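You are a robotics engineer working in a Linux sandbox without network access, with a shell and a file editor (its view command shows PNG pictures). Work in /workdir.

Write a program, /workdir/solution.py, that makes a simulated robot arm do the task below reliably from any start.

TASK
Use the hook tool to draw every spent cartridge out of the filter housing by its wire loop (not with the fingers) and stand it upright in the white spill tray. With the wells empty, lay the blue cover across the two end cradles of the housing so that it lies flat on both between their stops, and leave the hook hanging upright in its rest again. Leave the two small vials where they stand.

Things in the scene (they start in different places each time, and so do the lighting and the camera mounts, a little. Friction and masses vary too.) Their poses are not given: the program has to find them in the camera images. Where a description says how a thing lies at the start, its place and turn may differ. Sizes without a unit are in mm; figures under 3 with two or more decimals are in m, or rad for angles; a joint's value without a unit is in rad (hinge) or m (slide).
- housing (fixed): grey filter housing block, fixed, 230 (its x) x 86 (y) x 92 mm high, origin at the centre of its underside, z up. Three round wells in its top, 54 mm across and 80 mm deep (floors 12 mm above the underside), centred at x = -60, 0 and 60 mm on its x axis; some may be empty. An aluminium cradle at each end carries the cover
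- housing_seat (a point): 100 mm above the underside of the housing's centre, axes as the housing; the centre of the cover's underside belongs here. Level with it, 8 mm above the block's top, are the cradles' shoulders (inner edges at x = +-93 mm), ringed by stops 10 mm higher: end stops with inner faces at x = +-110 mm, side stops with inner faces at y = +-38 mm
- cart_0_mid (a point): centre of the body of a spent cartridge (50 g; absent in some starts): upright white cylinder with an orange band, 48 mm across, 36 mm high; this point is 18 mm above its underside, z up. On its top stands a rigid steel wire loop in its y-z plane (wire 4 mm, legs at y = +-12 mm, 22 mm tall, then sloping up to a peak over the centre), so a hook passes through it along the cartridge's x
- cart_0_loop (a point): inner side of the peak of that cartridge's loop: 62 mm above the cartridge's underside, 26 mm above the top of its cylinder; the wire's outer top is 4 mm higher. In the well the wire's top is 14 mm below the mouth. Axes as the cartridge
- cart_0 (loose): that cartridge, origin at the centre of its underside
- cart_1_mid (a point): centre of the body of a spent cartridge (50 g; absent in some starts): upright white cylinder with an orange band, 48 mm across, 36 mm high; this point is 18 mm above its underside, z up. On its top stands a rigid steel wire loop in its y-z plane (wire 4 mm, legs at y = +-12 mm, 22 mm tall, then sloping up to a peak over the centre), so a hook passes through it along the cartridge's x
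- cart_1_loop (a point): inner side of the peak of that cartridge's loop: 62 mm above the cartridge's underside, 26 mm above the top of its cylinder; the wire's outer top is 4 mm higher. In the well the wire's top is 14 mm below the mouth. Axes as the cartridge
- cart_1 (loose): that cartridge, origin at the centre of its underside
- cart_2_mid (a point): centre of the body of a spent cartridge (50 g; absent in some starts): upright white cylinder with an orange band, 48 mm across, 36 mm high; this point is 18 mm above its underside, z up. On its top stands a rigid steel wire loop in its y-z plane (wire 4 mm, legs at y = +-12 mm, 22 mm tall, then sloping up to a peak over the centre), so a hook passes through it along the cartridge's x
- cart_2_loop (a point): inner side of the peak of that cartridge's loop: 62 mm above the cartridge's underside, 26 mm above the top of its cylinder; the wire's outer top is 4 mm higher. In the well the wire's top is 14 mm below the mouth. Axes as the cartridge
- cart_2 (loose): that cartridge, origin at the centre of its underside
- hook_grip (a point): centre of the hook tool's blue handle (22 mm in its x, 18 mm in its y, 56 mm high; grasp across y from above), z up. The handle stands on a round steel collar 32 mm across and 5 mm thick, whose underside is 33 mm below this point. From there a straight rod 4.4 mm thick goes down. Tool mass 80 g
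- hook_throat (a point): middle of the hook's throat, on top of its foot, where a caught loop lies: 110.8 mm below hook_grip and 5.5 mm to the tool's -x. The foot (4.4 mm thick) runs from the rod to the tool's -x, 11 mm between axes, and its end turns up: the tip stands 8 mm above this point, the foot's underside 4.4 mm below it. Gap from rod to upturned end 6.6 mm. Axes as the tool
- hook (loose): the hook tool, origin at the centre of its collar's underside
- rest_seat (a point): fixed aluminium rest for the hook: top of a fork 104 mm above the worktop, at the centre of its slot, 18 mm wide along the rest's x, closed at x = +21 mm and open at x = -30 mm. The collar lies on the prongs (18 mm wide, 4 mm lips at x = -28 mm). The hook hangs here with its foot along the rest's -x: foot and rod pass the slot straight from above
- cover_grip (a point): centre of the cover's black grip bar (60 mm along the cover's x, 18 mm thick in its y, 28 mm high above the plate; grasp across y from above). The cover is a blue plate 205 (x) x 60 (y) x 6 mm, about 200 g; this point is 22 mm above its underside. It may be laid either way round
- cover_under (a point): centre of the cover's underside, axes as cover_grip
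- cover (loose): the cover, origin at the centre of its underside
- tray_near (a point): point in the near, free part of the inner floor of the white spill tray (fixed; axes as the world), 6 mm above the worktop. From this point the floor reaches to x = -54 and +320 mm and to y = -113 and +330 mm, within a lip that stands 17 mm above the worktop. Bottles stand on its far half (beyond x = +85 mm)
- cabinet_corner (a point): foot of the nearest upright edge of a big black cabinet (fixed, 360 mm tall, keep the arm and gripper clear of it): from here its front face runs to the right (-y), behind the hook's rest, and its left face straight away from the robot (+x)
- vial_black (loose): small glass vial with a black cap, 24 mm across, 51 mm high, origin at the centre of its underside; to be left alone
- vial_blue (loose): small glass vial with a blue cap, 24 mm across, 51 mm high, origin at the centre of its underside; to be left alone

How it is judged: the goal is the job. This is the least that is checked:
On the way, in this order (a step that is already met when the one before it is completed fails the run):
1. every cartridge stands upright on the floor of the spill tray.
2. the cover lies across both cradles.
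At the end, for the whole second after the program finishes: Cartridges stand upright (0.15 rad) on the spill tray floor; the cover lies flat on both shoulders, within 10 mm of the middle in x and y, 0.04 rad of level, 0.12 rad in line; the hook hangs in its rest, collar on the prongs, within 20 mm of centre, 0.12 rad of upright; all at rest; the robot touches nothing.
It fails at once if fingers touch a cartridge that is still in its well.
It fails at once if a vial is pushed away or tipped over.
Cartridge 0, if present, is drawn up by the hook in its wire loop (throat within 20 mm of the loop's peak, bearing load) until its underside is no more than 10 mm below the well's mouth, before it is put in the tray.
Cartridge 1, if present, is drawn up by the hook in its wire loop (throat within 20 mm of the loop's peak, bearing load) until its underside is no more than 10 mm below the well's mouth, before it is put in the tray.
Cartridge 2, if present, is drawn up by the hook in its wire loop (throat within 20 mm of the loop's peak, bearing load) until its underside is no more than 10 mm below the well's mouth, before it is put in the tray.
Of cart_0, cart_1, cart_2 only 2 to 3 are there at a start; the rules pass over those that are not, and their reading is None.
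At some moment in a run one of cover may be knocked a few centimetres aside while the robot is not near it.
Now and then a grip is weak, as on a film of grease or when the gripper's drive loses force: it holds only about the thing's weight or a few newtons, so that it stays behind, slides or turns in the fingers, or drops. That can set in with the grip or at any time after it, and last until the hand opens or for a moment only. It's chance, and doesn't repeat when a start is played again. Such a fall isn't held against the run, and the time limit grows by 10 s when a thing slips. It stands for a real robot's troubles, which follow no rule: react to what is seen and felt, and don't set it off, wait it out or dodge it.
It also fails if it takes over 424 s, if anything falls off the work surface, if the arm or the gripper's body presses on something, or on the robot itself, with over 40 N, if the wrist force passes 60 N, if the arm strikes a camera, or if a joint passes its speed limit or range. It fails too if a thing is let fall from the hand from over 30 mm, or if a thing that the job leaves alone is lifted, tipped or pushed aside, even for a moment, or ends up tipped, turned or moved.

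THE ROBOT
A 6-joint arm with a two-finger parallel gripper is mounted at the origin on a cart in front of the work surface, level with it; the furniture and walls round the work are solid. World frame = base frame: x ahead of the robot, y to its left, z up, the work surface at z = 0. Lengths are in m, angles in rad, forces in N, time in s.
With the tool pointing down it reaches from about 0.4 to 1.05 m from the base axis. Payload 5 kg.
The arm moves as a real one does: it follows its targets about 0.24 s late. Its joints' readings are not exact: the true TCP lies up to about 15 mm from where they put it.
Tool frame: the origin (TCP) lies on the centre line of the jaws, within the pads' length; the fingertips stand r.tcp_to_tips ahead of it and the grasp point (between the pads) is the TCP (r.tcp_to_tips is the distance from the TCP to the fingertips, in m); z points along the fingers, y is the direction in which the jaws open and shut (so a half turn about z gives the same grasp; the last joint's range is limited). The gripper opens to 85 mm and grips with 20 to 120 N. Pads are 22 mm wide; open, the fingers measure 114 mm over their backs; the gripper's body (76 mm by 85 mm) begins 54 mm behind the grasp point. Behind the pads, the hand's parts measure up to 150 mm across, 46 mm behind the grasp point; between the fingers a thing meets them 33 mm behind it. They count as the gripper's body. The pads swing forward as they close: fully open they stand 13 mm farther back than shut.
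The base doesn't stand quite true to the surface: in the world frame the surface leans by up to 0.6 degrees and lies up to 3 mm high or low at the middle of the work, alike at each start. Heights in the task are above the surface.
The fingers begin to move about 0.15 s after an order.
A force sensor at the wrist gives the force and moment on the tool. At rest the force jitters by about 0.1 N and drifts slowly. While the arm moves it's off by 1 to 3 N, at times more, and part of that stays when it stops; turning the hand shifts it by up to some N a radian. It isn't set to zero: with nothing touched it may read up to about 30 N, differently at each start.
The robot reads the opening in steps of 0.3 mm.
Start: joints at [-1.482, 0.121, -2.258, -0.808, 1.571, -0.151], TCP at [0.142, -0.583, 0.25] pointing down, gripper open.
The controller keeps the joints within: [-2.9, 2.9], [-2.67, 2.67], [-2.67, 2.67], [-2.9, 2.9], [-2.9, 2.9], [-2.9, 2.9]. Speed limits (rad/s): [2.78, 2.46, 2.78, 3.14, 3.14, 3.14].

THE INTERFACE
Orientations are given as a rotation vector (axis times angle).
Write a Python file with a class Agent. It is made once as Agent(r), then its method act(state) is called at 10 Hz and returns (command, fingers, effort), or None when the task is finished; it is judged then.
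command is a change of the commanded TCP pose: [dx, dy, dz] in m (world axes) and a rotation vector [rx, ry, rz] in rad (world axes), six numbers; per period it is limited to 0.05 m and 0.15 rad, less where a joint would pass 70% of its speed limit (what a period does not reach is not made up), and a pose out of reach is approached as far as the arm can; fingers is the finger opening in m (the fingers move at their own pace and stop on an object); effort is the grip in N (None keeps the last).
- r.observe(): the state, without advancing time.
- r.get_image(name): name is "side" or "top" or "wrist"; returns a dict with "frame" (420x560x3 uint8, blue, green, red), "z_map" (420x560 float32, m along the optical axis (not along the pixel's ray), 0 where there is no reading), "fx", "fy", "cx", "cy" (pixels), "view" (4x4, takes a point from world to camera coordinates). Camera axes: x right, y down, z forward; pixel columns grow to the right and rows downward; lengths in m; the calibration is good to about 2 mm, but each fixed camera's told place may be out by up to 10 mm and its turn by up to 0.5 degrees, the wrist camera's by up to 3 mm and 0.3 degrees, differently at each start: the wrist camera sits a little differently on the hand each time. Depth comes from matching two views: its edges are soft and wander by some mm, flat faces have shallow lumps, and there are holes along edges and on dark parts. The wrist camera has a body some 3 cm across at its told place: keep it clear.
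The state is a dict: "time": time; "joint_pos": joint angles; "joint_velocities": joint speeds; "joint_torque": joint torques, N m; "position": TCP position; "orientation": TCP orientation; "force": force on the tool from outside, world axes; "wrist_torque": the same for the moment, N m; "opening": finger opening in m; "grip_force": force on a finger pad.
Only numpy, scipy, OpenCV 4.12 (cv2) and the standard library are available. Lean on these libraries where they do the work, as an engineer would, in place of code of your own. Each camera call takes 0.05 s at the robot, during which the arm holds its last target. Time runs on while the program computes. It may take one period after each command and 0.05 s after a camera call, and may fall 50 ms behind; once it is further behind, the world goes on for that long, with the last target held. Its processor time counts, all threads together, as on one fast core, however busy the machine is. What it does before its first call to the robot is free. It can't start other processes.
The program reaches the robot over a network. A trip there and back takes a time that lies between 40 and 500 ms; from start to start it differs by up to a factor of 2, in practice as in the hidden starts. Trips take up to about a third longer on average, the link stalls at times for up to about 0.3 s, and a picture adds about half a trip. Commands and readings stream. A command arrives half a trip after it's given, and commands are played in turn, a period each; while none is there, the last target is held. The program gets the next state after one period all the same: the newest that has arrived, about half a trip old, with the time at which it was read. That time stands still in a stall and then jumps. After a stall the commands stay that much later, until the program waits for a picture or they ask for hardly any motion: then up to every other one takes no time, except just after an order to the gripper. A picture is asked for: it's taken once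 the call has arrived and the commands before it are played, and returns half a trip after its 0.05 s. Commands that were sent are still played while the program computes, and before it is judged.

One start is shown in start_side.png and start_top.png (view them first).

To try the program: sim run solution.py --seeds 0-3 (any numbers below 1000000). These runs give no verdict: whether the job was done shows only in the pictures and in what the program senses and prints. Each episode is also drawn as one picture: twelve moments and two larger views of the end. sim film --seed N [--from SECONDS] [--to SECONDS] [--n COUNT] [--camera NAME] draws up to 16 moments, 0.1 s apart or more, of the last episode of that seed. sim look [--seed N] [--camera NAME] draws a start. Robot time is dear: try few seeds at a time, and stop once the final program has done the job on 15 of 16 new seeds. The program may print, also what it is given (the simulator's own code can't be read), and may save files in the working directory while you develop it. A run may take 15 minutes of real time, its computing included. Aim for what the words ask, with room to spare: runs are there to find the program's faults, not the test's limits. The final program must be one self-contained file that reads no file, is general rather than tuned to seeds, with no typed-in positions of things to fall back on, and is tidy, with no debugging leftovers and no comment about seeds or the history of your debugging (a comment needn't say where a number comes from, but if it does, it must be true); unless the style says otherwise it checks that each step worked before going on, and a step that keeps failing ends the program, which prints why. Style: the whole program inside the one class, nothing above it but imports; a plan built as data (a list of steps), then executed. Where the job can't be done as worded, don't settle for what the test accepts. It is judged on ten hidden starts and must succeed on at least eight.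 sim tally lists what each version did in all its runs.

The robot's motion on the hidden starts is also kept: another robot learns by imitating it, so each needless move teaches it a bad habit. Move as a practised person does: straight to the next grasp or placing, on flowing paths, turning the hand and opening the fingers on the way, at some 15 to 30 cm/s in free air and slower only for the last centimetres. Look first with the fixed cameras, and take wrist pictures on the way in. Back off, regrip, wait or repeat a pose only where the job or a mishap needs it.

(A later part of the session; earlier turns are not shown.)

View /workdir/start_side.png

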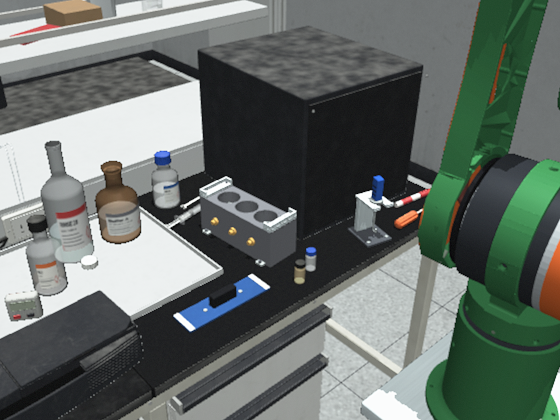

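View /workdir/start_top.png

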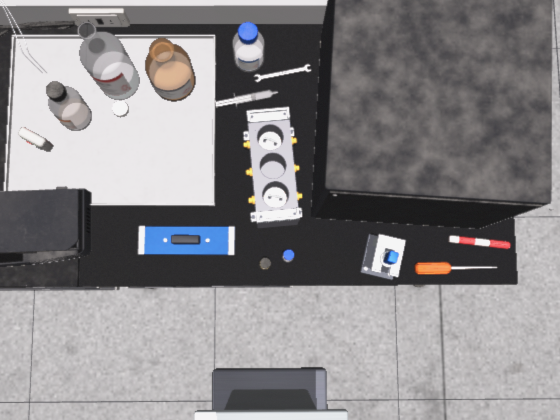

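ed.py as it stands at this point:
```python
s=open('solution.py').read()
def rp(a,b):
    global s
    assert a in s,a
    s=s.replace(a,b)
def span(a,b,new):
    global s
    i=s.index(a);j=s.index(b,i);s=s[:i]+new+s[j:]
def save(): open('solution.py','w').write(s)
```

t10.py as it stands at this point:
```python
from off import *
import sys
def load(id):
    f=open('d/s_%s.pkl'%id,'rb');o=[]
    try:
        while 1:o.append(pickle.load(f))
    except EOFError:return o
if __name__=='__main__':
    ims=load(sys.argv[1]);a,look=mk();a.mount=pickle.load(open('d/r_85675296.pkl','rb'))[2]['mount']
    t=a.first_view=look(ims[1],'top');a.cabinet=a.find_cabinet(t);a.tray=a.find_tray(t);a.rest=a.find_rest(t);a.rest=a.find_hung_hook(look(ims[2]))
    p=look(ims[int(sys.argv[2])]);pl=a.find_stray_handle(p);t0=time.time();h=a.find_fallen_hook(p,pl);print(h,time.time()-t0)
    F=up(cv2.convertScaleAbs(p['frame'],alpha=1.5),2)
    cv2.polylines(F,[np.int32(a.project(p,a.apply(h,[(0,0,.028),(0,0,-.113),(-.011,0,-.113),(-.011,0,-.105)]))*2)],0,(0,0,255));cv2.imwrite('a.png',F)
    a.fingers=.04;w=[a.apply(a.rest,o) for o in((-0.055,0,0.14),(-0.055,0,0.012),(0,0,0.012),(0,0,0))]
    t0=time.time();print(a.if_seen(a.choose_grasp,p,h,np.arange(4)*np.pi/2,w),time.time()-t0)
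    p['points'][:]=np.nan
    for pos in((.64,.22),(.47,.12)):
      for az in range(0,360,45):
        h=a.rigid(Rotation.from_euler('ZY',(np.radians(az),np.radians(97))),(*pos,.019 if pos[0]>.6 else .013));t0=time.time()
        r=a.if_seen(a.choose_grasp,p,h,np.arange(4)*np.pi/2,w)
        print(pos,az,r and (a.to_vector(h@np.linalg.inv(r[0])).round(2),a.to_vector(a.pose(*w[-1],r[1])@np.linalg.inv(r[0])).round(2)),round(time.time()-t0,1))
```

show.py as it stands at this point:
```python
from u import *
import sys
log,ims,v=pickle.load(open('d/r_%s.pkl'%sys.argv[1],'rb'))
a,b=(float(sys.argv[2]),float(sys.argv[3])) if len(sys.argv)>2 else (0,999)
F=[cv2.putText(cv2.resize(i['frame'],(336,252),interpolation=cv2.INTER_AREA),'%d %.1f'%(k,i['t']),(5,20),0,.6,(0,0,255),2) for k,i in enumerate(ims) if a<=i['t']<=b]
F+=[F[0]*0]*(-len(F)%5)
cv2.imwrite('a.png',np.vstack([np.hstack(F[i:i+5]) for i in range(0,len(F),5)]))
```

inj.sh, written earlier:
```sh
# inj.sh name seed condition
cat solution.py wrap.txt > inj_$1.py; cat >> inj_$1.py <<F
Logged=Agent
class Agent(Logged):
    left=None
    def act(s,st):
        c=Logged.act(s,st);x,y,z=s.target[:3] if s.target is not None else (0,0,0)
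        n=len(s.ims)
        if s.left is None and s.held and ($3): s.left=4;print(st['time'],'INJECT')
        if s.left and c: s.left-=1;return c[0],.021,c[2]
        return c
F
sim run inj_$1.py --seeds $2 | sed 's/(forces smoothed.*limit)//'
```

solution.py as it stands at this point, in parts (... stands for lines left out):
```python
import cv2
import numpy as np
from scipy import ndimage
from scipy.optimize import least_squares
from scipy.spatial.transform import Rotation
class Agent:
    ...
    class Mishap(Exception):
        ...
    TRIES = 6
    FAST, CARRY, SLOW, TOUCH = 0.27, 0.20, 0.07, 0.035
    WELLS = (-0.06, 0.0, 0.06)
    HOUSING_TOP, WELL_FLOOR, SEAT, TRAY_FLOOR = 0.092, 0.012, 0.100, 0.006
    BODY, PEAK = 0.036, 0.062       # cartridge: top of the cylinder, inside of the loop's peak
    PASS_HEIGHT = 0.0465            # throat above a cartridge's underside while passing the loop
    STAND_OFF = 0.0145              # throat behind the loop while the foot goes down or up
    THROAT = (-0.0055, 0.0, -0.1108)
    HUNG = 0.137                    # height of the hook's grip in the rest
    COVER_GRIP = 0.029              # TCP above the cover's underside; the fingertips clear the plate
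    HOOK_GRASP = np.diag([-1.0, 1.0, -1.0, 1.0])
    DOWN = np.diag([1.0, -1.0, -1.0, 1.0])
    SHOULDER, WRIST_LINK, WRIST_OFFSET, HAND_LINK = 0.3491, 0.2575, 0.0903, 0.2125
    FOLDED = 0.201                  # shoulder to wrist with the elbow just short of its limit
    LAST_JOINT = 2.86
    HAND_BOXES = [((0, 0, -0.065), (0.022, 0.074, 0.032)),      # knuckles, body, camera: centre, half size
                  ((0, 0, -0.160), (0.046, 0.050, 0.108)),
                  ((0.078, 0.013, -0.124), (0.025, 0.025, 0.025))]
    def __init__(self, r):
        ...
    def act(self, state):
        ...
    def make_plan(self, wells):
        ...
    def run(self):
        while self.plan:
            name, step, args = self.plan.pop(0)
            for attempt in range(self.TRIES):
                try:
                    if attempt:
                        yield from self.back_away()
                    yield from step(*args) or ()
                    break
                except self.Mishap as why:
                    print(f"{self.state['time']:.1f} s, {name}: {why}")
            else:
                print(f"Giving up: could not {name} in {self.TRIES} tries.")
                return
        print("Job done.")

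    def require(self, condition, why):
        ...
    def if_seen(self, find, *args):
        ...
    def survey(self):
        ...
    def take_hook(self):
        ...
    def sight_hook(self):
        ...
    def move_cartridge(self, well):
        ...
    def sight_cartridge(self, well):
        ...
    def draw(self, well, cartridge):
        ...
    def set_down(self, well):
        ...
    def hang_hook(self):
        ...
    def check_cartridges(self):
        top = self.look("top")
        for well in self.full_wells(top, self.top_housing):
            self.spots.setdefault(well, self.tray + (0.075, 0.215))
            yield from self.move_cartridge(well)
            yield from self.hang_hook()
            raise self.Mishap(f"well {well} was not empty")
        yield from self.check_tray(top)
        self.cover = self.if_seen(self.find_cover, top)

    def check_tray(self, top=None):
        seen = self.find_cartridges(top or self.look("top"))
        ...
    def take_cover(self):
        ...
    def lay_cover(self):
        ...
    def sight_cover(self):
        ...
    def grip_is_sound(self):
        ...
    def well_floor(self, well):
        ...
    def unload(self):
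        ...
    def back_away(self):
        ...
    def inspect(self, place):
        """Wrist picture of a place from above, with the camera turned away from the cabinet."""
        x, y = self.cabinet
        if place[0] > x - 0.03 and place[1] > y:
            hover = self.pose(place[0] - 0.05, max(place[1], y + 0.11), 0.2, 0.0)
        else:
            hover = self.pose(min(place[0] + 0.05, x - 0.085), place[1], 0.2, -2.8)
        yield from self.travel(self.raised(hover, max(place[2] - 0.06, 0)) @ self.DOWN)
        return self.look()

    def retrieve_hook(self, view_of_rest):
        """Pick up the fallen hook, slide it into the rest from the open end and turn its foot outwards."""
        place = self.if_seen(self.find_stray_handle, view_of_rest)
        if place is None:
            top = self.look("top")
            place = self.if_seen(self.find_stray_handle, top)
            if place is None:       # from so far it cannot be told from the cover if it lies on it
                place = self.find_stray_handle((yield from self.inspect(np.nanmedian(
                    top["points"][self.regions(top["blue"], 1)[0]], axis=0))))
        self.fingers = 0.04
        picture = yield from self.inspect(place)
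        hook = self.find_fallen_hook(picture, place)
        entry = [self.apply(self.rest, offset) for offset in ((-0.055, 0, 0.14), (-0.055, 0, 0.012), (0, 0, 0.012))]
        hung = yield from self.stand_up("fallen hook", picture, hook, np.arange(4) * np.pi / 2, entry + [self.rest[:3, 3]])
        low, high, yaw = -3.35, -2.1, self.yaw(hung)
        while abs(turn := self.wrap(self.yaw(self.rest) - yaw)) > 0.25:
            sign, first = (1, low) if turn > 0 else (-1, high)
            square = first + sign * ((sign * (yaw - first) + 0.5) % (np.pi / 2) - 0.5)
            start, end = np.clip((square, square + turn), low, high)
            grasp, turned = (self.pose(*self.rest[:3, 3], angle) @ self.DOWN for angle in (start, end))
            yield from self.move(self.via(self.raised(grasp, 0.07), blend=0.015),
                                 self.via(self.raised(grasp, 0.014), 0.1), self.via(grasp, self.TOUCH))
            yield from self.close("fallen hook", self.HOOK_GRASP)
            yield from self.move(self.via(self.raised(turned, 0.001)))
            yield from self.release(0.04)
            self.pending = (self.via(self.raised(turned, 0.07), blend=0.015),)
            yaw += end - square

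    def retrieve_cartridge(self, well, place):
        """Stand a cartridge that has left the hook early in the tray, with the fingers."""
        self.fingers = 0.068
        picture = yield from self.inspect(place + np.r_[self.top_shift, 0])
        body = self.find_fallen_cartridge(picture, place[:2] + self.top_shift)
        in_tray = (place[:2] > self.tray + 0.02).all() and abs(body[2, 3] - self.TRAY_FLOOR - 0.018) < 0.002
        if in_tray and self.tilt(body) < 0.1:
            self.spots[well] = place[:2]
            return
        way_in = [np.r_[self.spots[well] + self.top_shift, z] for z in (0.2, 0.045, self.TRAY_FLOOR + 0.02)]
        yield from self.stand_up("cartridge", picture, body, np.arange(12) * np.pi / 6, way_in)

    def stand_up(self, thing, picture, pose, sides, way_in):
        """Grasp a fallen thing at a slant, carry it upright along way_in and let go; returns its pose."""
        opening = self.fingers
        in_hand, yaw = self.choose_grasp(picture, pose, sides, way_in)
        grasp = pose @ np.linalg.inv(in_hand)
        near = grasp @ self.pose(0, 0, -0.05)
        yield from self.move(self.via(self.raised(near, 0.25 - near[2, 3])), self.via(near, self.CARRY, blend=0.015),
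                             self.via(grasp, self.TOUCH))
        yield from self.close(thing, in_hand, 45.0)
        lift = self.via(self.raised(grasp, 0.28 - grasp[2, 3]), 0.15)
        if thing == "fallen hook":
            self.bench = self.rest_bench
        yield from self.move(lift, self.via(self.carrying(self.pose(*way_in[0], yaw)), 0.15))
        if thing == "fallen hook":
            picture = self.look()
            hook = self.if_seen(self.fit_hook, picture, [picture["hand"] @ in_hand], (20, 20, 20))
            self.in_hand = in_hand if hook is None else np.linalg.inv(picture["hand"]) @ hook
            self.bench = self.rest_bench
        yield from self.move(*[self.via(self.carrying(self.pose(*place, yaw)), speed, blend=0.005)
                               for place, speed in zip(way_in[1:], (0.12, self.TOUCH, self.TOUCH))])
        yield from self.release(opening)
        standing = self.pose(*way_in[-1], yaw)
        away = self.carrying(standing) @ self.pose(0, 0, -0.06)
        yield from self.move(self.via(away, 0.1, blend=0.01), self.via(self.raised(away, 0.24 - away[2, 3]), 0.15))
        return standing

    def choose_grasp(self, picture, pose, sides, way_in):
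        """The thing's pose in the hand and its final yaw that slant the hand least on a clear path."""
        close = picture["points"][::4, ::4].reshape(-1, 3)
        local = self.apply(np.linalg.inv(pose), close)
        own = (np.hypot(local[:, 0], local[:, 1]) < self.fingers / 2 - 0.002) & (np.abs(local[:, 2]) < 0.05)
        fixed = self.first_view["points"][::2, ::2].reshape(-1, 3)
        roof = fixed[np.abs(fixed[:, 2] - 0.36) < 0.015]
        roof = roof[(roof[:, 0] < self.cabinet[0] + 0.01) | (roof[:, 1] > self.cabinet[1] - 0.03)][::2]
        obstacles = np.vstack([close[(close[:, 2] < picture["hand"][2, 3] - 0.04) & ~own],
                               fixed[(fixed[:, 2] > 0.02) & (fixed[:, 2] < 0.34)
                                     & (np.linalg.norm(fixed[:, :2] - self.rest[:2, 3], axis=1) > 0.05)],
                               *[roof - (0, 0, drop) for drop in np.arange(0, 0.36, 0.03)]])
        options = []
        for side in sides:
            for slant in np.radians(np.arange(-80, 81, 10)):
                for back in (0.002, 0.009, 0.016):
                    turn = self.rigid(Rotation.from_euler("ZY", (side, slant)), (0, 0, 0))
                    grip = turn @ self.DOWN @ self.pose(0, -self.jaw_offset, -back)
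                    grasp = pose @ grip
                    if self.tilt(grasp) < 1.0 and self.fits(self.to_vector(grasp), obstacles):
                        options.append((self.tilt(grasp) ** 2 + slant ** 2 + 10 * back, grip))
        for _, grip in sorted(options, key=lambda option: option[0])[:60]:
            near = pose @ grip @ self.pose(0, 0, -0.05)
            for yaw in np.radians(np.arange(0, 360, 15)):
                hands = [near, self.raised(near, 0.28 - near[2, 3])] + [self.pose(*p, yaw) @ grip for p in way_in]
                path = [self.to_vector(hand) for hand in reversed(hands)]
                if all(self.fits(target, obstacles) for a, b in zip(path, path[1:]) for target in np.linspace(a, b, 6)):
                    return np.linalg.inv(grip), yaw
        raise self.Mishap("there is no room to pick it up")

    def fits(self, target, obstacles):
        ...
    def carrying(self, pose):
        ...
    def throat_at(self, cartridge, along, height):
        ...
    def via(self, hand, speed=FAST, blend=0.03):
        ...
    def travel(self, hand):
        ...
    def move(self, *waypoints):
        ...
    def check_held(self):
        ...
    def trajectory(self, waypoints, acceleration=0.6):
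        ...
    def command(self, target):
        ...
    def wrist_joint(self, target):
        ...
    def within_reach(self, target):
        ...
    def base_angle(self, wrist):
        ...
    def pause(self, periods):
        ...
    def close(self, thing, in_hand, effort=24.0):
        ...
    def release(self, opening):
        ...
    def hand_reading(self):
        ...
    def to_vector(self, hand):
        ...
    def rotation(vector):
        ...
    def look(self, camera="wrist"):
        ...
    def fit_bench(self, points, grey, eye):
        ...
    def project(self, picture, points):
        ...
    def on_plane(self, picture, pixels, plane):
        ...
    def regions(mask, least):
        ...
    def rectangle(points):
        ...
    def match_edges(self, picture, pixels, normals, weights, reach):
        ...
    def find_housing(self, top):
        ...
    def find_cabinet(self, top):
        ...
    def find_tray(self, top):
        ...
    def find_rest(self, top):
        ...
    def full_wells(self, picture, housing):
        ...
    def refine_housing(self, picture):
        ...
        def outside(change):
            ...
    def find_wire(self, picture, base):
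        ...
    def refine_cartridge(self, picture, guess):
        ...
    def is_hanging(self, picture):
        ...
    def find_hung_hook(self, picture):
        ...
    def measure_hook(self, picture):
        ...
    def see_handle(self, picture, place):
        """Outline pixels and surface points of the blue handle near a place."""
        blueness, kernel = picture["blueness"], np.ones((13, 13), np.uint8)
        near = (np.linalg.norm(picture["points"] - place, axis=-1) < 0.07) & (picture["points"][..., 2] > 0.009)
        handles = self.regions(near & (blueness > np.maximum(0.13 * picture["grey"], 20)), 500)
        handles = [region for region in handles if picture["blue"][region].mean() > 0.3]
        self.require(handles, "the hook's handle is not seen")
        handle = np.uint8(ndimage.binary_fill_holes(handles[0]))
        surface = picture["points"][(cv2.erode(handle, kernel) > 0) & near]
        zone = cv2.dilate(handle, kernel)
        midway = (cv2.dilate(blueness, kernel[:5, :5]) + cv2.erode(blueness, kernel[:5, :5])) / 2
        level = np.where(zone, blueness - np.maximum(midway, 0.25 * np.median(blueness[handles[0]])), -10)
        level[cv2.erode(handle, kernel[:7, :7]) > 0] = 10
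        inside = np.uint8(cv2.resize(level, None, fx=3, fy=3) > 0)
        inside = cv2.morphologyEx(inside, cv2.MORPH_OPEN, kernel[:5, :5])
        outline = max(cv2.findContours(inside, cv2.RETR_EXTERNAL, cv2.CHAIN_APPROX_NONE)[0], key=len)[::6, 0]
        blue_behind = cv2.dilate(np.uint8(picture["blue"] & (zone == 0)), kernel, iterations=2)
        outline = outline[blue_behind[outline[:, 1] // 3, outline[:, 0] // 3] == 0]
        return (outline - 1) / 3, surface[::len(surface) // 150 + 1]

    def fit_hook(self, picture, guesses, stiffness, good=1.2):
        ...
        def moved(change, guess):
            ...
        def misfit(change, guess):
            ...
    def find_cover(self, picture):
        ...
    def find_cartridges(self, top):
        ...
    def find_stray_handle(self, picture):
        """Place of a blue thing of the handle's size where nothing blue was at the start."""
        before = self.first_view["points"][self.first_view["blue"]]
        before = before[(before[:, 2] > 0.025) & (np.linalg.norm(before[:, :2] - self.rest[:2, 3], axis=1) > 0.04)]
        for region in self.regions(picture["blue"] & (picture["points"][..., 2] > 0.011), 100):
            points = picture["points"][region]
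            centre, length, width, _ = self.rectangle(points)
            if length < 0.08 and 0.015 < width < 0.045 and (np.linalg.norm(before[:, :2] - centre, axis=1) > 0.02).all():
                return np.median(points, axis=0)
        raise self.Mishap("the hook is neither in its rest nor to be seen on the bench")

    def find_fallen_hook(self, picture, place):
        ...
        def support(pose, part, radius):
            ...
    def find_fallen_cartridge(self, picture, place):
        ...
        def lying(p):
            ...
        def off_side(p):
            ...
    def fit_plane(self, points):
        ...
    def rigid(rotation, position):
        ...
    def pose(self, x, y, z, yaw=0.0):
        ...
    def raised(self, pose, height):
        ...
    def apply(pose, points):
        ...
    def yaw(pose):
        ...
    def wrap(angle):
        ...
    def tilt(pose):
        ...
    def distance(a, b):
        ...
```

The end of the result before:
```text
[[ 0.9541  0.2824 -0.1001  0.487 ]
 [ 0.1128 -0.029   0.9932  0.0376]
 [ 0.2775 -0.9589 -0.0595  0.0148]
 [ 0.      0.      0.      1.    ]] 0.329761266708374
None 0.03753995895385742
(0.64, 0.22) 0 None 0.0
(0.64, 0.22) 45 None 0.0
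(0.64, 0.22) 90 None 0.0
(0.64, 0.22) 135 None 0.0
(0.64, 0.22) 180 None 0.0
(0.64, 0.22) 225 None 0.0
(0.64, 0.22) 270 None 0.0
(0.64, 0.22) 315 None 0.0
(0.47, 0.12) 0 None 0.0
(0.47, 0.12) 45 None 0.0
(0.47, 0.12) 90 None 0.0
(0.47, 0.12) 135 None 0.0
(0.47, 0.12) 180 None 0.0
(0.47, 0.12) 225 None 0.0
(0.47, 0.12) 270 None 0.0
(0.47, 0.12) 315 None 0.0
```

```bash
cd /workdir; python3 - <<'E'
from ed import *
span("                    grasp = pose @ grip\n","        for _, grip in sorted",'''                    lean = self.tilt(pose @ grip @ self.DOWN)
                    if lean < 1.0 and self.fits(self.to_vector(pose @ grip), obstacles):
                        options.append((lean ** 2 + slant ** 2, grip))
                        break
''')
rp("(0.002, 0.009, 0.016)","(0.002, 0.007, 0.012, 0.016)")
save()
E
python3 t10.py 85675296 4
```

```text
[[ 0.9541  0.2824 -0.1001  0.487 ]
 [ 0.1128 -0.029   0.9932  0.0376]
 [ 0.2775 -0.9589 -0.0595  0.0148]
 [ 0.      0.      0.      1.    ]] 0.34866905212402344
None 0.05124783515930176
(0.64, 0.22) 0 None 0.2
(0.64, 0.22) 45 None 0.5
(0.64, 0.22) 90 (array([0.64, 0.23, 0.03, 1.57, 0.82, 0.  ]), array([ 0.45, -0.23,  0.15,  0.79, -0.87, -0.  ])) 0.3
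(0.64, 0.22) 135 (array([ 0.63,  0.23,  0.03, -0.79, -0.47,  0.  ]), array([ 0.45, -0.24,  0.14, -2.09,  1.22,  0.  ])) 0.2
(0.64, 0.22) 180 None 0.3
(0.64, 0.22) 225 None 0.4
(0.64, 0.22) 270 (array([ 0.64,  0.21,  0.03,  1.57, -0.82,  0.  ]), array([ 0.45, -0.23,  0.15, -2.36,  0.87,  0.  ])) 0.3
(0.64, 0.22) 315 (array([ 0.65,  0.21,  0.03, -0.79,  0.82, -0.  ]), array([ 0.46, -0.23,  0.15,  1.31, -0.87,  0.  ])) 0.4
(0.47, 0.12) 0 (array([ 0.48,  0.12,  0.02, -0.  ,  0.82, -0.  ]), array([ 0.45, -0.23,  0.15,  1.05, -0.87,  0.  ])) 0.3
(0.47, 0.12) 45 (array([0.48, 0.13, 0.02, 0.79, 0.82, 0.  ]), array([ 0.45, -0.23,  0.15,  1.05, -0.87,  0.  ])) 0.3
(0.47, 0.12) 90 (array([ 0.47,  0.13,  0.02, -1.57, -0.82,  0.  ]), array([ 0.45, -0.23,  0.15, -2.36,  0.87,  0.  ])) 0.3
(0.47, 0.12) 135 None 0.8
(0.47, 0.12) 180 None 0.3
(0.47, 0.12) 225 None 0.4
(0.47, 0.12) 270 None 0.4
(0.47, 0.12) 315 None 0.7
```

```bash
cd /workdir; cat > t11.py <<'E'
from t10 import *
ims=load('85675296');a,look=mk();a.mount=pickle.load(open('d/r_85675296.pkl','rb'))[2]['mount']
t=a.first_view=look(ims[1],'top');a.cabinet=a.find_cabinet(t);a.tray=a.find_tray(t);a.rest=a.find_rest(t);p=look(ims[4]);p['points'][:]=np.nan
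a.fingers=.04;w=[a.apply(a.rest,o) for o in((-0.055,0,0.14),(-0.055,0,0.012),(0,0,0.012),(0,0,0))]
F=a.fits;O=[]
def f(t,o):O[:]=[o];return F(t,o)
a.fits=f
for pos,az in (((.64,.22),180),((.64,.22),225),((.47,.12),270)):
    h=a.rigid(Rotation.from_euler('ZY',(np.radians(az),np.radians(97))),(*pos,.019));a.if_seen(a.choose_grasp,p,h,np.arange(4)*np.pi/2,w)
    for side in(0,np.pi):
      for sl in range(-80,81,10):
        g=a.rigid(Rotation.from_euler('ZY',(side,np.radians(sl))),(0,0,0))@a.DOWN@a.pose(0,0,-.016)
        if a.tilt(h@g@a.DOWN)<1 and F(a.to_vector(h@g),O[0]):
            n=h@g@a.pose(0,0,-.05)
            print(pos,az,side,sl,F(a.to_vector(a.raised(n,.28-n[2,3])),O[0]),[''.join('#' if F(a.to_vector(a.pose(*q,np.radians(y))@g),O[0]) else '.' for y in range(0,360,15)) for q in w])
E
python3 t11.py
```

```text
(0.64, 0.22) 180 3.141592653589793 80 True ['....####................', '....####................', '....###.................', '....###.................']
(0.64, 0.22) 225 0 -80 True ['........................', '........................', '........................', '........................']
(0.64, 0.22) 225 3.141592653589793 80 True ['....####................', '....####................', '....###.................', '....###.................']
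(0.47, 0.12) 270 0 -80 True ['........................', '........................', '........................', '........................']
(0.47, 0.12) 270 0 -70 True ['...................#....', '........................', '....#...................', '....#...................']
(0.47, 0.12) 270 3.141592653589793 70 True ['....####................', '....####................', '....###.................', '....###.................']
(0.47, 0.12) 270 3.141592653589793 80 True ['....####................', '....####................', '....###.................', '....###.................']
```

```bash
cd /workdir; python3 - <<'E'
from ed import *
rp("""                hands = [near, self.raised(near, 0.28 - near[2, 3])] + [self.pose(*p, yaw) @ grip for p in way_in]
""","""                hands = [self.pose(*place, yaw) @ grip for place in way_in]
                hands = [near] + self.way_over(pose @ grip, hands[0]) + hands
""")
rp("    def fits(",'''    def way_over(self, grasp, goal):
        """Hand poses between a grasp and a goal: straight up, then upright past the cabinet's corner."""
        x, y = self.cabinet
        corner = [self.pose(x - 0.1, y + 0.03, 0.3, self.yaw(goal)) @ self.DOWN] if goal[1, 3] < y else []
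        return [self.raised(grasp, 0.28 - grasp[2, 3])] + corner

    def fits(''')
span("        lift = self.via(self.raised(grasp, 0.28","        if thing == \"fallen hook\":\n            picture",'''        above = self.carrying(self.pose(*way_in[0], yaw))
        way = [self.via(hand, 0.15) for hand in self.way_over(grasp, above)]
        if thing == "fallen hook":
            self.bench = self.rest_bench
        yield from self.move(*way, self.via(above, 0.15))
''')
save()
E
python3 t10.py 85675296 4 | tail -16; bash inj.sh C 22 "n==5 and y>0.19"; bash inj.sh D 18 "n==6 and y>0.2 and z>.2 and s.state['time']>s.ims[-1]['t']+1.5";  bash inj.sh E 21 "n==5 and y>0.12"
```

```text
(0.64, 0.22) 0 None 0.2
(0.64, 0.22) 45 (array([0.65, 0.23, 0.03, 0.79, 0.65, 0.  ]), array([ 0.45, -0.23,  0.15,  1.05, -1.05,  0.  ])) 0.3
(0.64, 0.22) 90 (array([0.64, 0.23, 0.03, 1.57, 0.82, 0.  ]), array([ 0.45, -0.23,  0.15,  0.79, -0.87, -0.  ])) 0.3
(0.64, 0.22) 135 (array([ 0.63,  0.23,  0.03, -0.79, -0.47,  0.  ]), array([ 0.45, -0.24,  0.14, -2.09,  1.22,  0.  ])) 0.3
(0.64, 0.22) 180 (array([ 0.64,  0.22,  0.03, -0.  , -0.3 ,  0.  ]), array([ 0.45, -0.23,  0.14, -2.09,  1.4 , -0.  ])) 0.2
(0.64, 0.22) 225 (array([ 0.64,  0.22,  0.03,  0.79, -0.3 ,  0.  ]), array([ 0.45, -0.23,  0.14, -2.09,  1.4 , -0.  ])) 0.3
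(0.64, 0.22) 270 (array([ 0.64,  0.21,  0.03,  1.57, -0.82,  0.  ]), array([ 0.45, -0.23,  0.15, -2.36,  0.87,  0.  ])) 0.2
(0.64, 0.22) 315 (array([ 0.65,  0.21,  0.03, -0.79,  0.82, -0.  ]), array([ 0.45, -0.23,  0.15,  0.79, -0.87, -0.  ])) 0.2
(0.47, 0.12) 0 (array([ 0.48,  0.12,  0.02, -0.  ,  0.82, -0.  ]), array([ 0.45, -0.23,  0.15,  0.79, -0.87, -0.  ])) 0.2
(0.47, 0.12) 45 (array([0.48, 0.13, 0.02, 0.79, 0.82, 0.  ]), array([ 0.45, -0.23,  0.15,  0.79, -0.87, -0.  ])) 0.2
(0.47, 0.12) 90 (array([ 0.47,  0.13,  0.02, -1.57, -0.82,  0.  ]), array([ 0.45, -0.23,  0.15, -2.36,  0.87,  0.  ])) 0.3
(0.47, 0.12) 135 None 1.2
(0.47, 0.12) 180 None 0.4
(0.47, 0.12) 225 None 0.5
(0.47, 0.12) 270 None 0.5
(0.47, 0.12) 315 (array([ 0.47,  0.12,  0.02,  2.36, -0.3 ,  0.  ]), array([ 0.45, -0.23,  0.14, -2.09,  1.4 , -0.  ])) 0.7
seed 22: ran (99.56 s, 0.54 s of it while the program computed)
  peaks : {'wrist_N': 28.06, 'joint_speed': 0.55}
  printed:
    id 99989724
    10.4 throat [  6.1  -0.5 113.8]
    16.2 INJECT
    16.8 GRIP 0.0 0.021
    17.2 s, move cartridge 0 to the tray: the hook slipped out of the fingers
    48.7 GRIP 13.9 0.0218
    85.8 s, check the wells and the tray: cartridge 0 was not at its place in the tray
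    Job done.
    end 97.0
seed 22 drawn, picture: /workdir/pics/film_37_22.png
1 run
seed 18: ran (51.78 s, 0.43 s of it while the program computed)
  peaks : {'wrist_N': 13.93, 'joint_speed': 0.39}
  printed:
    /workdir/inj_D.py:866: RuntimeWarning: Mean of empty slice.
      centre, axis = surface.mean(0), np.linalg.eigh(np.cov(surface.T))[1][:, 2]
    numpy/_core/_methods.py:136: RuntimeWarning: invalid value encountered in divide
      ret = um.true_divide(
    numpy/lib/_function_base_impl.py:571: RuntimeWarning: Mean of empty slice.
      avg = a.mean(axis, **keepdims_kw)
    /workdir/inj_D.py:866: RuntimeWarning: Degrees of freedom <= 0 for slice
      centre, axis = surface.mean(0), np.linalg.eigh(np.cov(surface.T))[1][:, 2]
    numpy/lib/_function_base_impl.py:2914: RuntimeWarning: divide by zero encountered in divide
      c *= np.true_divide(1, fact)
    numpy/lib/_function_base_impl.py:2914: RuntimeWarning: invalid value encountered in multiply
      c *= np.true_divide(1, fact)
    id 67384951
    10.5 throat [  6.2  -0.2 113.9]
    18.9 INJECT
    19.4 GRIP 0.0 0.0192
    19.9 s, move cartridge 2 to the tray: the hook slipped out of the fingers
    26.2 s, move cartridge 2 to the tray: the hook is neither in its rest nor to be seen on the bench
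    31.6 s, move cartridge 2 to the tray: the hook is neither in its rest nor to be seen on the bench
    37.0 s, move cartridge 2 to the tray: the hook is neither in its rest nor to be seen on the bench
    42.6 s, move cartridge 2 to the tray: there is no room to pick it up
    Traceback (most recent call last):
      File "/workdir/inj_D.py", line 969, in act
        try: c=Base.act(s,st)
               ~~~~~~~~^^^^^^
      File "/workdir/inj_D.py", line 64, in act
        command = next(self.program, None)
      File "/workdir/inj_D.py", line 87, in run
        yield from step(*args) or ()
      File "/workdir/inj_D.py", line 153, in move_cartridge
        yield from self.take_hook()
      File "/workdir/inj_D.py", line 122, in take_hook
        hook = yield from self.sight_hook()
               ^^^^^^^^^^^^^^^^^^^^^^^^^^^^
      File "/workdir/inj_D.py", line 142, in sight_hook
        yield from self.retrieve_hook(picture)
      File "/workdir/inj_D.py", line 333, in retrieve_hook
        hook = self.find_fallen_hook(picture, place)
      File "/workdir/inj_D.py", line 866, in find_fallen_hook
        centre, axis = surface.mean(0), np.linalg.eigh(np.cov(surface.T))[1][:, 2]
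                                        ~~~~~~~~~~~~~~^^^^^^^^^^^^^^^^^^^
    numpy.linalg.LinAlgError: Eigenvalues did not converge
    
    end 49.7
seed 18 drawn, picture: /workdir/pics/film_38_18.png
1 run
seed 21: ran (22.16 s, 0.17 s of it while the program computed)
  peaks : {'wrist_N': 12.38, 'joint_speed': 0.39}
  printed:
    /workdir/inj_E.py:866: RuntimeWarning: Mean of empty slice.
      centre, axis = surface.mean(0), np.linalg.eigh(np.cov(surface.T))[1][:, 2]
    numpy/_core/_methods.py:136: RuntimeWarning: invalid value encountered in divide
      ret = um.true_divide(
    numpy/lib/_function_base_impl.py:571: RuntimeWarning: Mean of empty slice.
      avg = a.mean(axis, **keepdims_kw)
    /workdir/inj_E.py:866: RuntimeWarning: Degrees of freedom <= 0 for slice
      centre, axis = surface.mean(0), np.linalg.eigh(np.cov(surface.T))[1][:, 2]
    numpy/lib/_function_base_impl.py:2914: RuntimeWarning: divide by zero encountered in divide
      c *= np.true_divide(1, fact)
    numpy/lib/_function_base_impl.py:2914: RuntimeWarning: invalid value encountered in multiply
      c *= np.true_divide(1, fact)
    id 70510828
    9.7 throat [  4.6  -1.2 114.9]
    14.125 INJECT
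    14.5 GRIP 0.4 0.0181
    15.0 s, move cartridge 1 to the tray: the hook slipped out of the fingers
    Traceback (most recent call last):
      File "/workdir/inj_E.py", line 969, in act
        try: c=Base.act(s,st)
               ~~~~~~~~^^^^^^
      File "/workdir/inj_E.py", line 64, in act
        command = next(self.program, None)
      File "/workdir/inj_E.py", line 87, in run
        yield from step(*args) or ()
      File "/workdir/inj_E.py", line 153, in move_cartridge
        yield from self.take_hook()
      File "/workdir/inj_E.py", line 122, in take_hook
        hook = yield from self.sight_hook()
               ^^^^^^^^^^^^^^^^^^^^^^^^^^^^
      File "/workdir/inj_E.py", line 142, in sight_hook
        yield from self.retrieve_hook(picture)
      File "/workdir/inj_E.py", line 333, in retrieve_hook
        hook = self.find_fallen_hook(picture, place)
      File "/workdir/inj_E.py", line 866, in find_fallen_hook
        centre, axis = surface.mean(0), np.linalg.eigh(np.cov(surface.T))[1][:, 2]
                                        ~~~~~~~~~~~~~~^^^^^^^^^^^^^^^^^^^
    numpy.linalg.LinAlgError: Eigenvalues did not converge
    
    end 20.2
seed 21 drawn, picture: /workdir/pics/film_39_21.png
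1 run
```

```bash
cd /workdir; wc -l solution.py; python3 show.py 99989724 20 88; cp a.png b1.png; python3 show.py 67384951 20 43; cp a.png b2.png; python3 show.py 70510828 14 43; python3 -c "
import cv2,numpy as np
cv2.imwrite('a.png',np.vstack([cv2.imread(i) for i in ('b2.png','a.png')]))"
```

View /workdir/b1.png

View /workdir/a.png

View /workdir/pics/film_39_21.png

```text
956 solution.py
```

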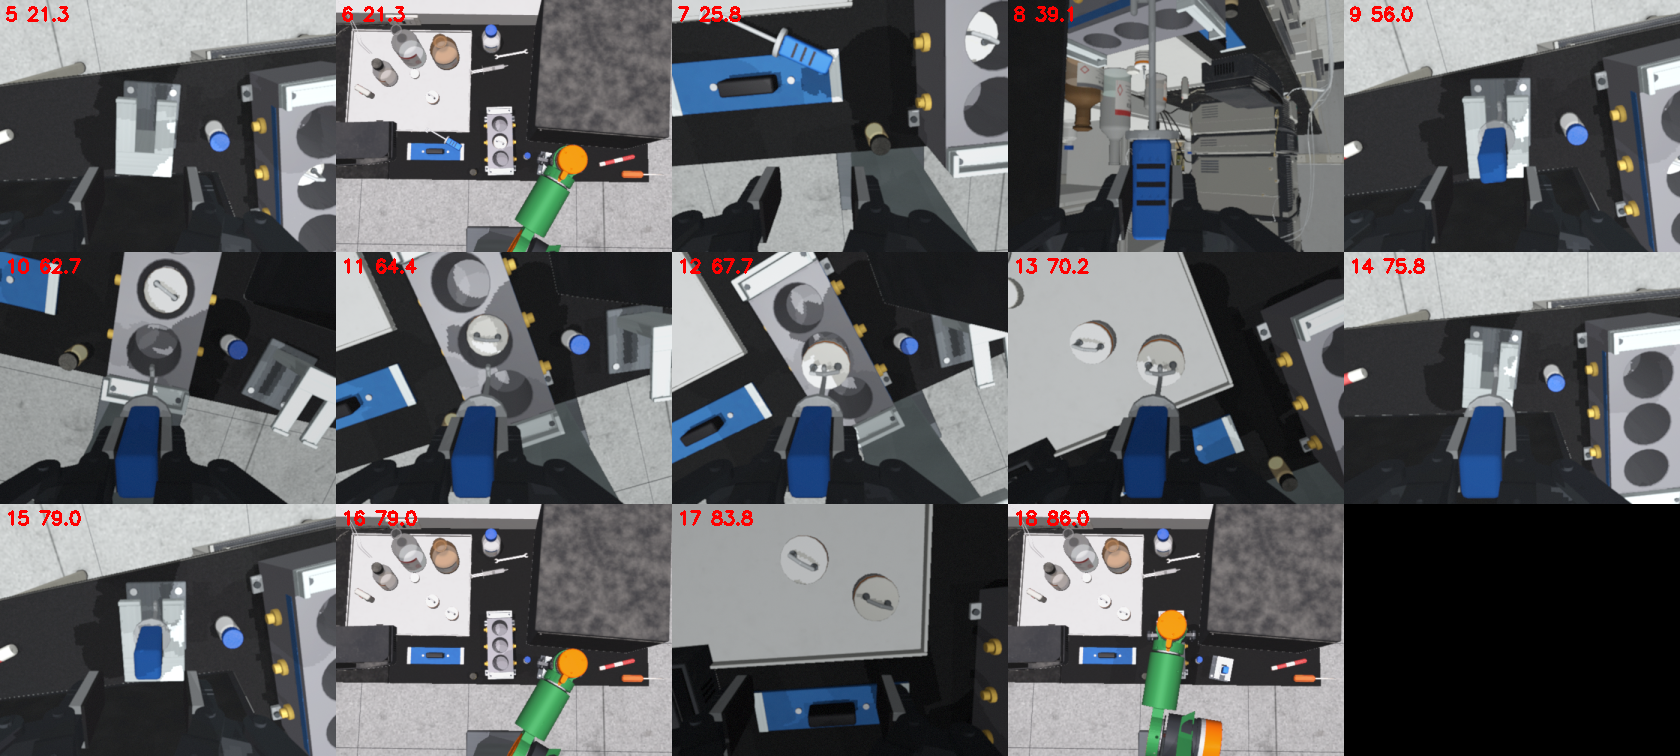

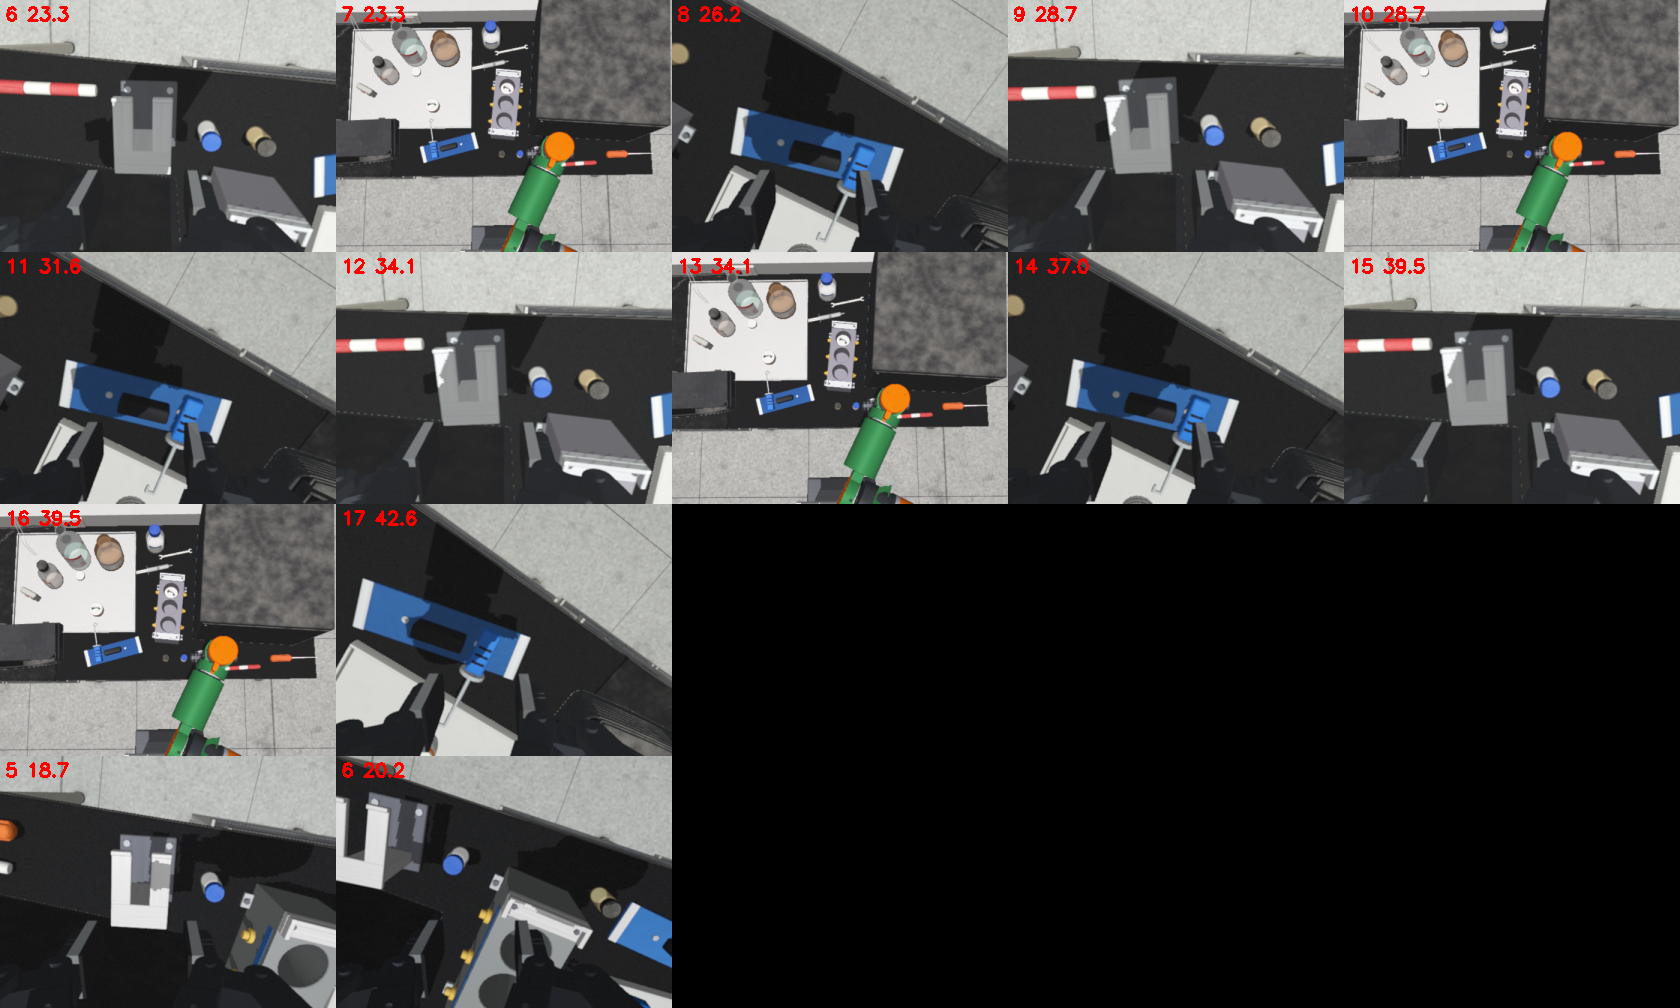

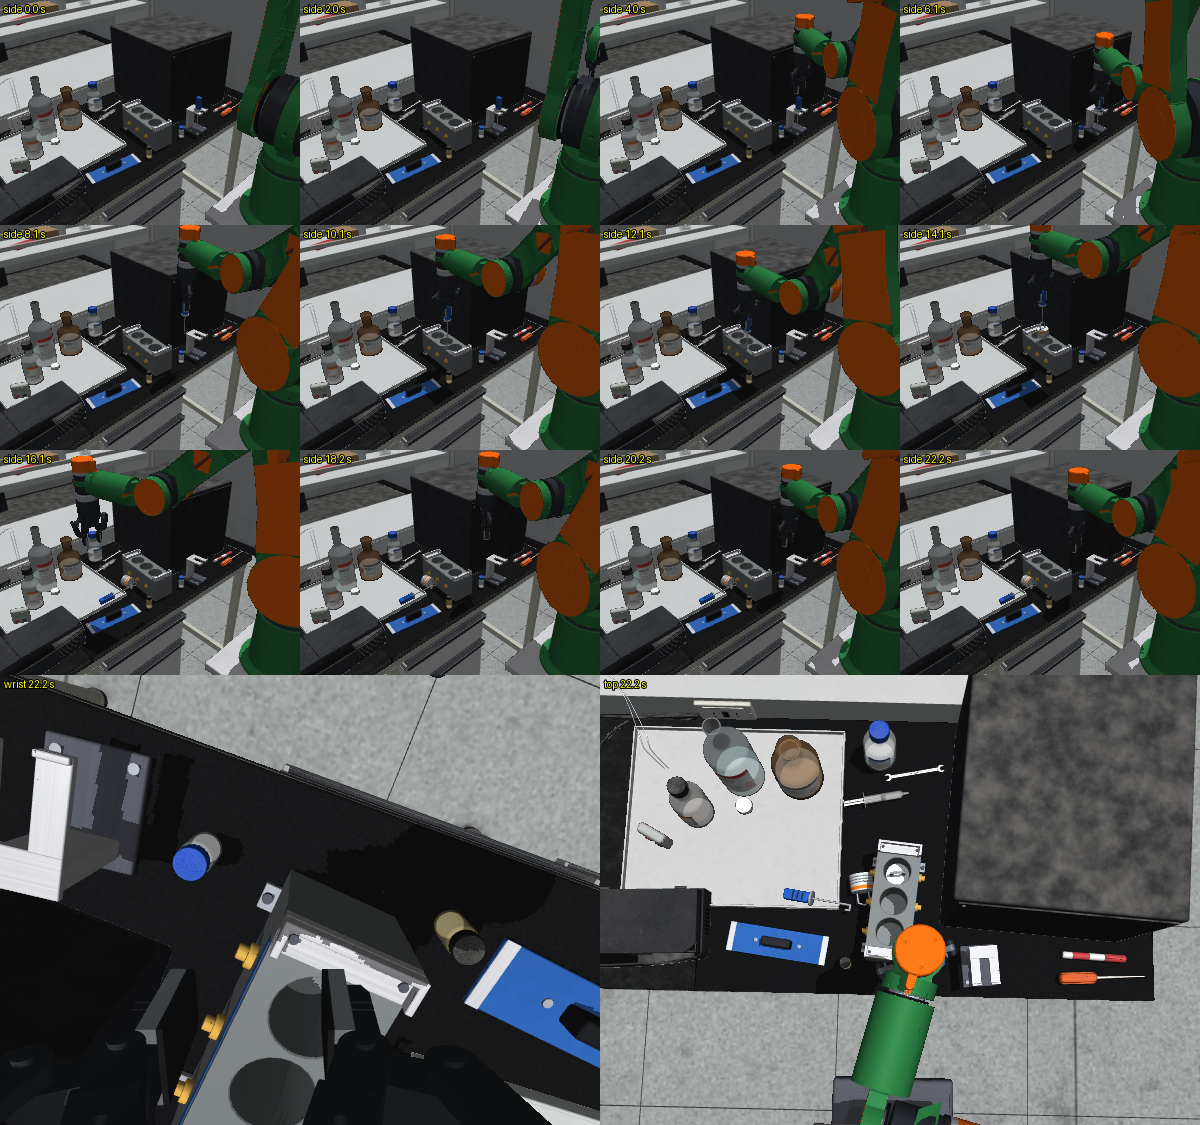

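```bash
cd /workdir; python3 - <<'E'
from ed import *
rp("if place[0] > x - 0.03 and place[1] > y:","if place[1] > (y if place[0] > x - 0.03 else y + 0.2):")
span("        place = self.if_seen(self.find_stray_handle, view_of_rest)","        picture = yield from self.inspect(place)\n        hook",'''        top = self.look("top")
        for well in self.full_wells(top, self.top_housing):
            self.keep_spot_free(well, top)
        self.fingers = 0.085
        place = self.if_seen(self.find_stray_handle, top)
        if place is None:
            place = self.if_seen(self.find_stray_handle, view_of_rest)
        if place is None:       # from afar it cannot be told from the cover if it lies on it
            cover = np.nanmedian(top["points"][self.regions(top["blue"], 1)[0]], axis=0)
            place = self.find_stray_handle((yield from self.inspect(cover)))
''')
rp("""        hook = self.find_fallen_hook(picture, place)
""","""        hook = self.find_fallen_hook(picture, place)
        self.fingers = 0.038
""")
rp("    def retrieve_cartridge",'''    def keep_spot_free(self, well, top):
        """Give a well's cartridge another spot in the tray if a fallen one is in the way."""
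        taken = [place[:2] for place in self.find_cartridges(top)]
        taken += [spot for other, spot in self.spots.items() if other != well]

        def room(spot):
            return min([0.065] + [np.linalg.norm(spot - place) for place in taken])

        choices = [self.tray + (x, y) for x in (0.075, 0.1, 0.04) for y in np.arange(0.04, 0.25, 0.01)]
        self.spots[well] = max([self.spots.get(well, choices[0])] + choices, key=room)

    def retrieve_cartridge''')
rp("self.spots.setdefault(well, self.tray + (0.075, 0.215))","self.keep_spot_free(well, top)")
rp("""        for region in self.regions(picture["blue"] & (picture["points"][..., 2] > 0.011), 100):
            points = picture["points"][region]
""","""        label = (np.abs(self.apply(np.linalg.inv(self.housing), picture["points"])) < (0.115, 0.055, 0.088)).all(-1)
        for region in self.regions(picture["blue"] & (picture["points"][..., 2] > 0.013) & ~label, 100):
            points = picture["points"][region]
""")
rp("""        zone = cv2.dilate(handle, kernel)
""","""        self.require(len(surface) > 30, "too little of the hook's handle is seen")
        zone = cv2.dilate(handle, kernel)
""")
rp("except self.Mishap as why:","except (self.Mishap, ValueError, cv2.error) as why:")
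save()
E
sed -i 's/a.cabinet=a.find_cabinet(t);/&a.housing=a.find_housing(t);/; s/^    p\[.points.\]\[:\]=np.nan/    sys.exit()/' t10.py; python3 t10.py 67384951 17;  bash inj.sh D 18 "n==6 and y>0.2 and z>.2 and s.state['time']>s.ims[-1]['t']+1.5";  bash inj.sh E 20,21 "n==5 and y>0.165"
```

View /workdir/a.png

```text
[[-0.1517  0.0455 -0.9874  0.5119]
 [ 0.9884  0.0161 -0.1511  0.26  ]
 [ 0.009  -0.9988 -0.0474  0.0166]
 [ 0.      0.      0.      1.    ]] 0.2812204360961914
None 0.056951284408569336
seed 18: stopped at 42.53 s: the force at the wrist passed 60 N (42.53 s, 0.33 s of it while the program computed)
  peaks : {'wrist_N': 61.22, 'joint_speed': 0.39}
  printed:
    id 5221803
    10.4 throat [ 6.500e+00 -1.000e-01  1.139e+02]
    18.7167 INJECT
    19.2 GRIP 0.0 0.02
    19.7 s, move cartridge 2 to the tray: the hook slipped out of the fingers
    42.2 s, move cartridge 2 to the tray: the hand met an obstacle
    42.2 GRIP 67.2 0.0166
seed 18 drawn, picture: /workdir/pics/film_40_18.png
1 run
seed 20: ran (48.25 s, 0.5 s of it while the program computed)
  peaks : {'wrist_N': 49.47, 'joint_speed': 0.69}
  printed:
    id 88406394
    10.0 throat [  6.1  -0.9 113.8]
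    15.3917 INJECT
    15.9 GRIP 0.0 0.0208
    16.4 s, move cartridge 0 to the tray: the hook slipped out of the fingers
    38.9 s, move cartridge 0 to the tray: the hand met an obstacle
    39.1 s, move cartridge 0 to the tray: the fallen hook could not be stood up
    39.3 s, move cartridge 0 to the tray: the fallen hook could not be stood up
    39.4 GRIP 0.0 0.0021
    39.5 s, move cartridge 0 to the tray: the fallen hook slipped out of the fingers
    46.3 s, move cartridge 0 to the tray: the hook is neither in its rest nor to be seen on the bench
    Giving up: could not move cartridge 0 to the tray in 6 tries.
    end 46.3
seed 21: ran (57.49 s, 1.13 s of it while the program computed)
  peaks : {'wrist_N': 12.48, 'joint_speed': 0.39}
  printed:
    id 88406246
    9.6 throat [  4.7  -1.3 115. ]
    14.4333 INJECT
    14.9 GRIP 0.0 0.021
    15.4 s, move cartridge 1 to the tray: the hook slipped out of the fingers
    23.4 s, move cartridge 1 to the tray: there is no room to pick it up
    31.5 s, move cartridge 1 to the tray: there is no room to pick it up
    39.5 s, move cartridge 1 to the tray: there is no room to pick it up
    47.5 s, move cartridge 1 to the tray: there is no room to pick it up
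    55.5 s, move cartridge 1 to the tray: there is no room to pick it up
    Giving up: could not move cartridge 1 to the tray in 6 tries.
    end 55.5
seed 20 drawn, picture: /workdir/pics/film_42_20.png
seed 21 drawn, picture: /workdir/pics/film_42_21.png
2 run
```

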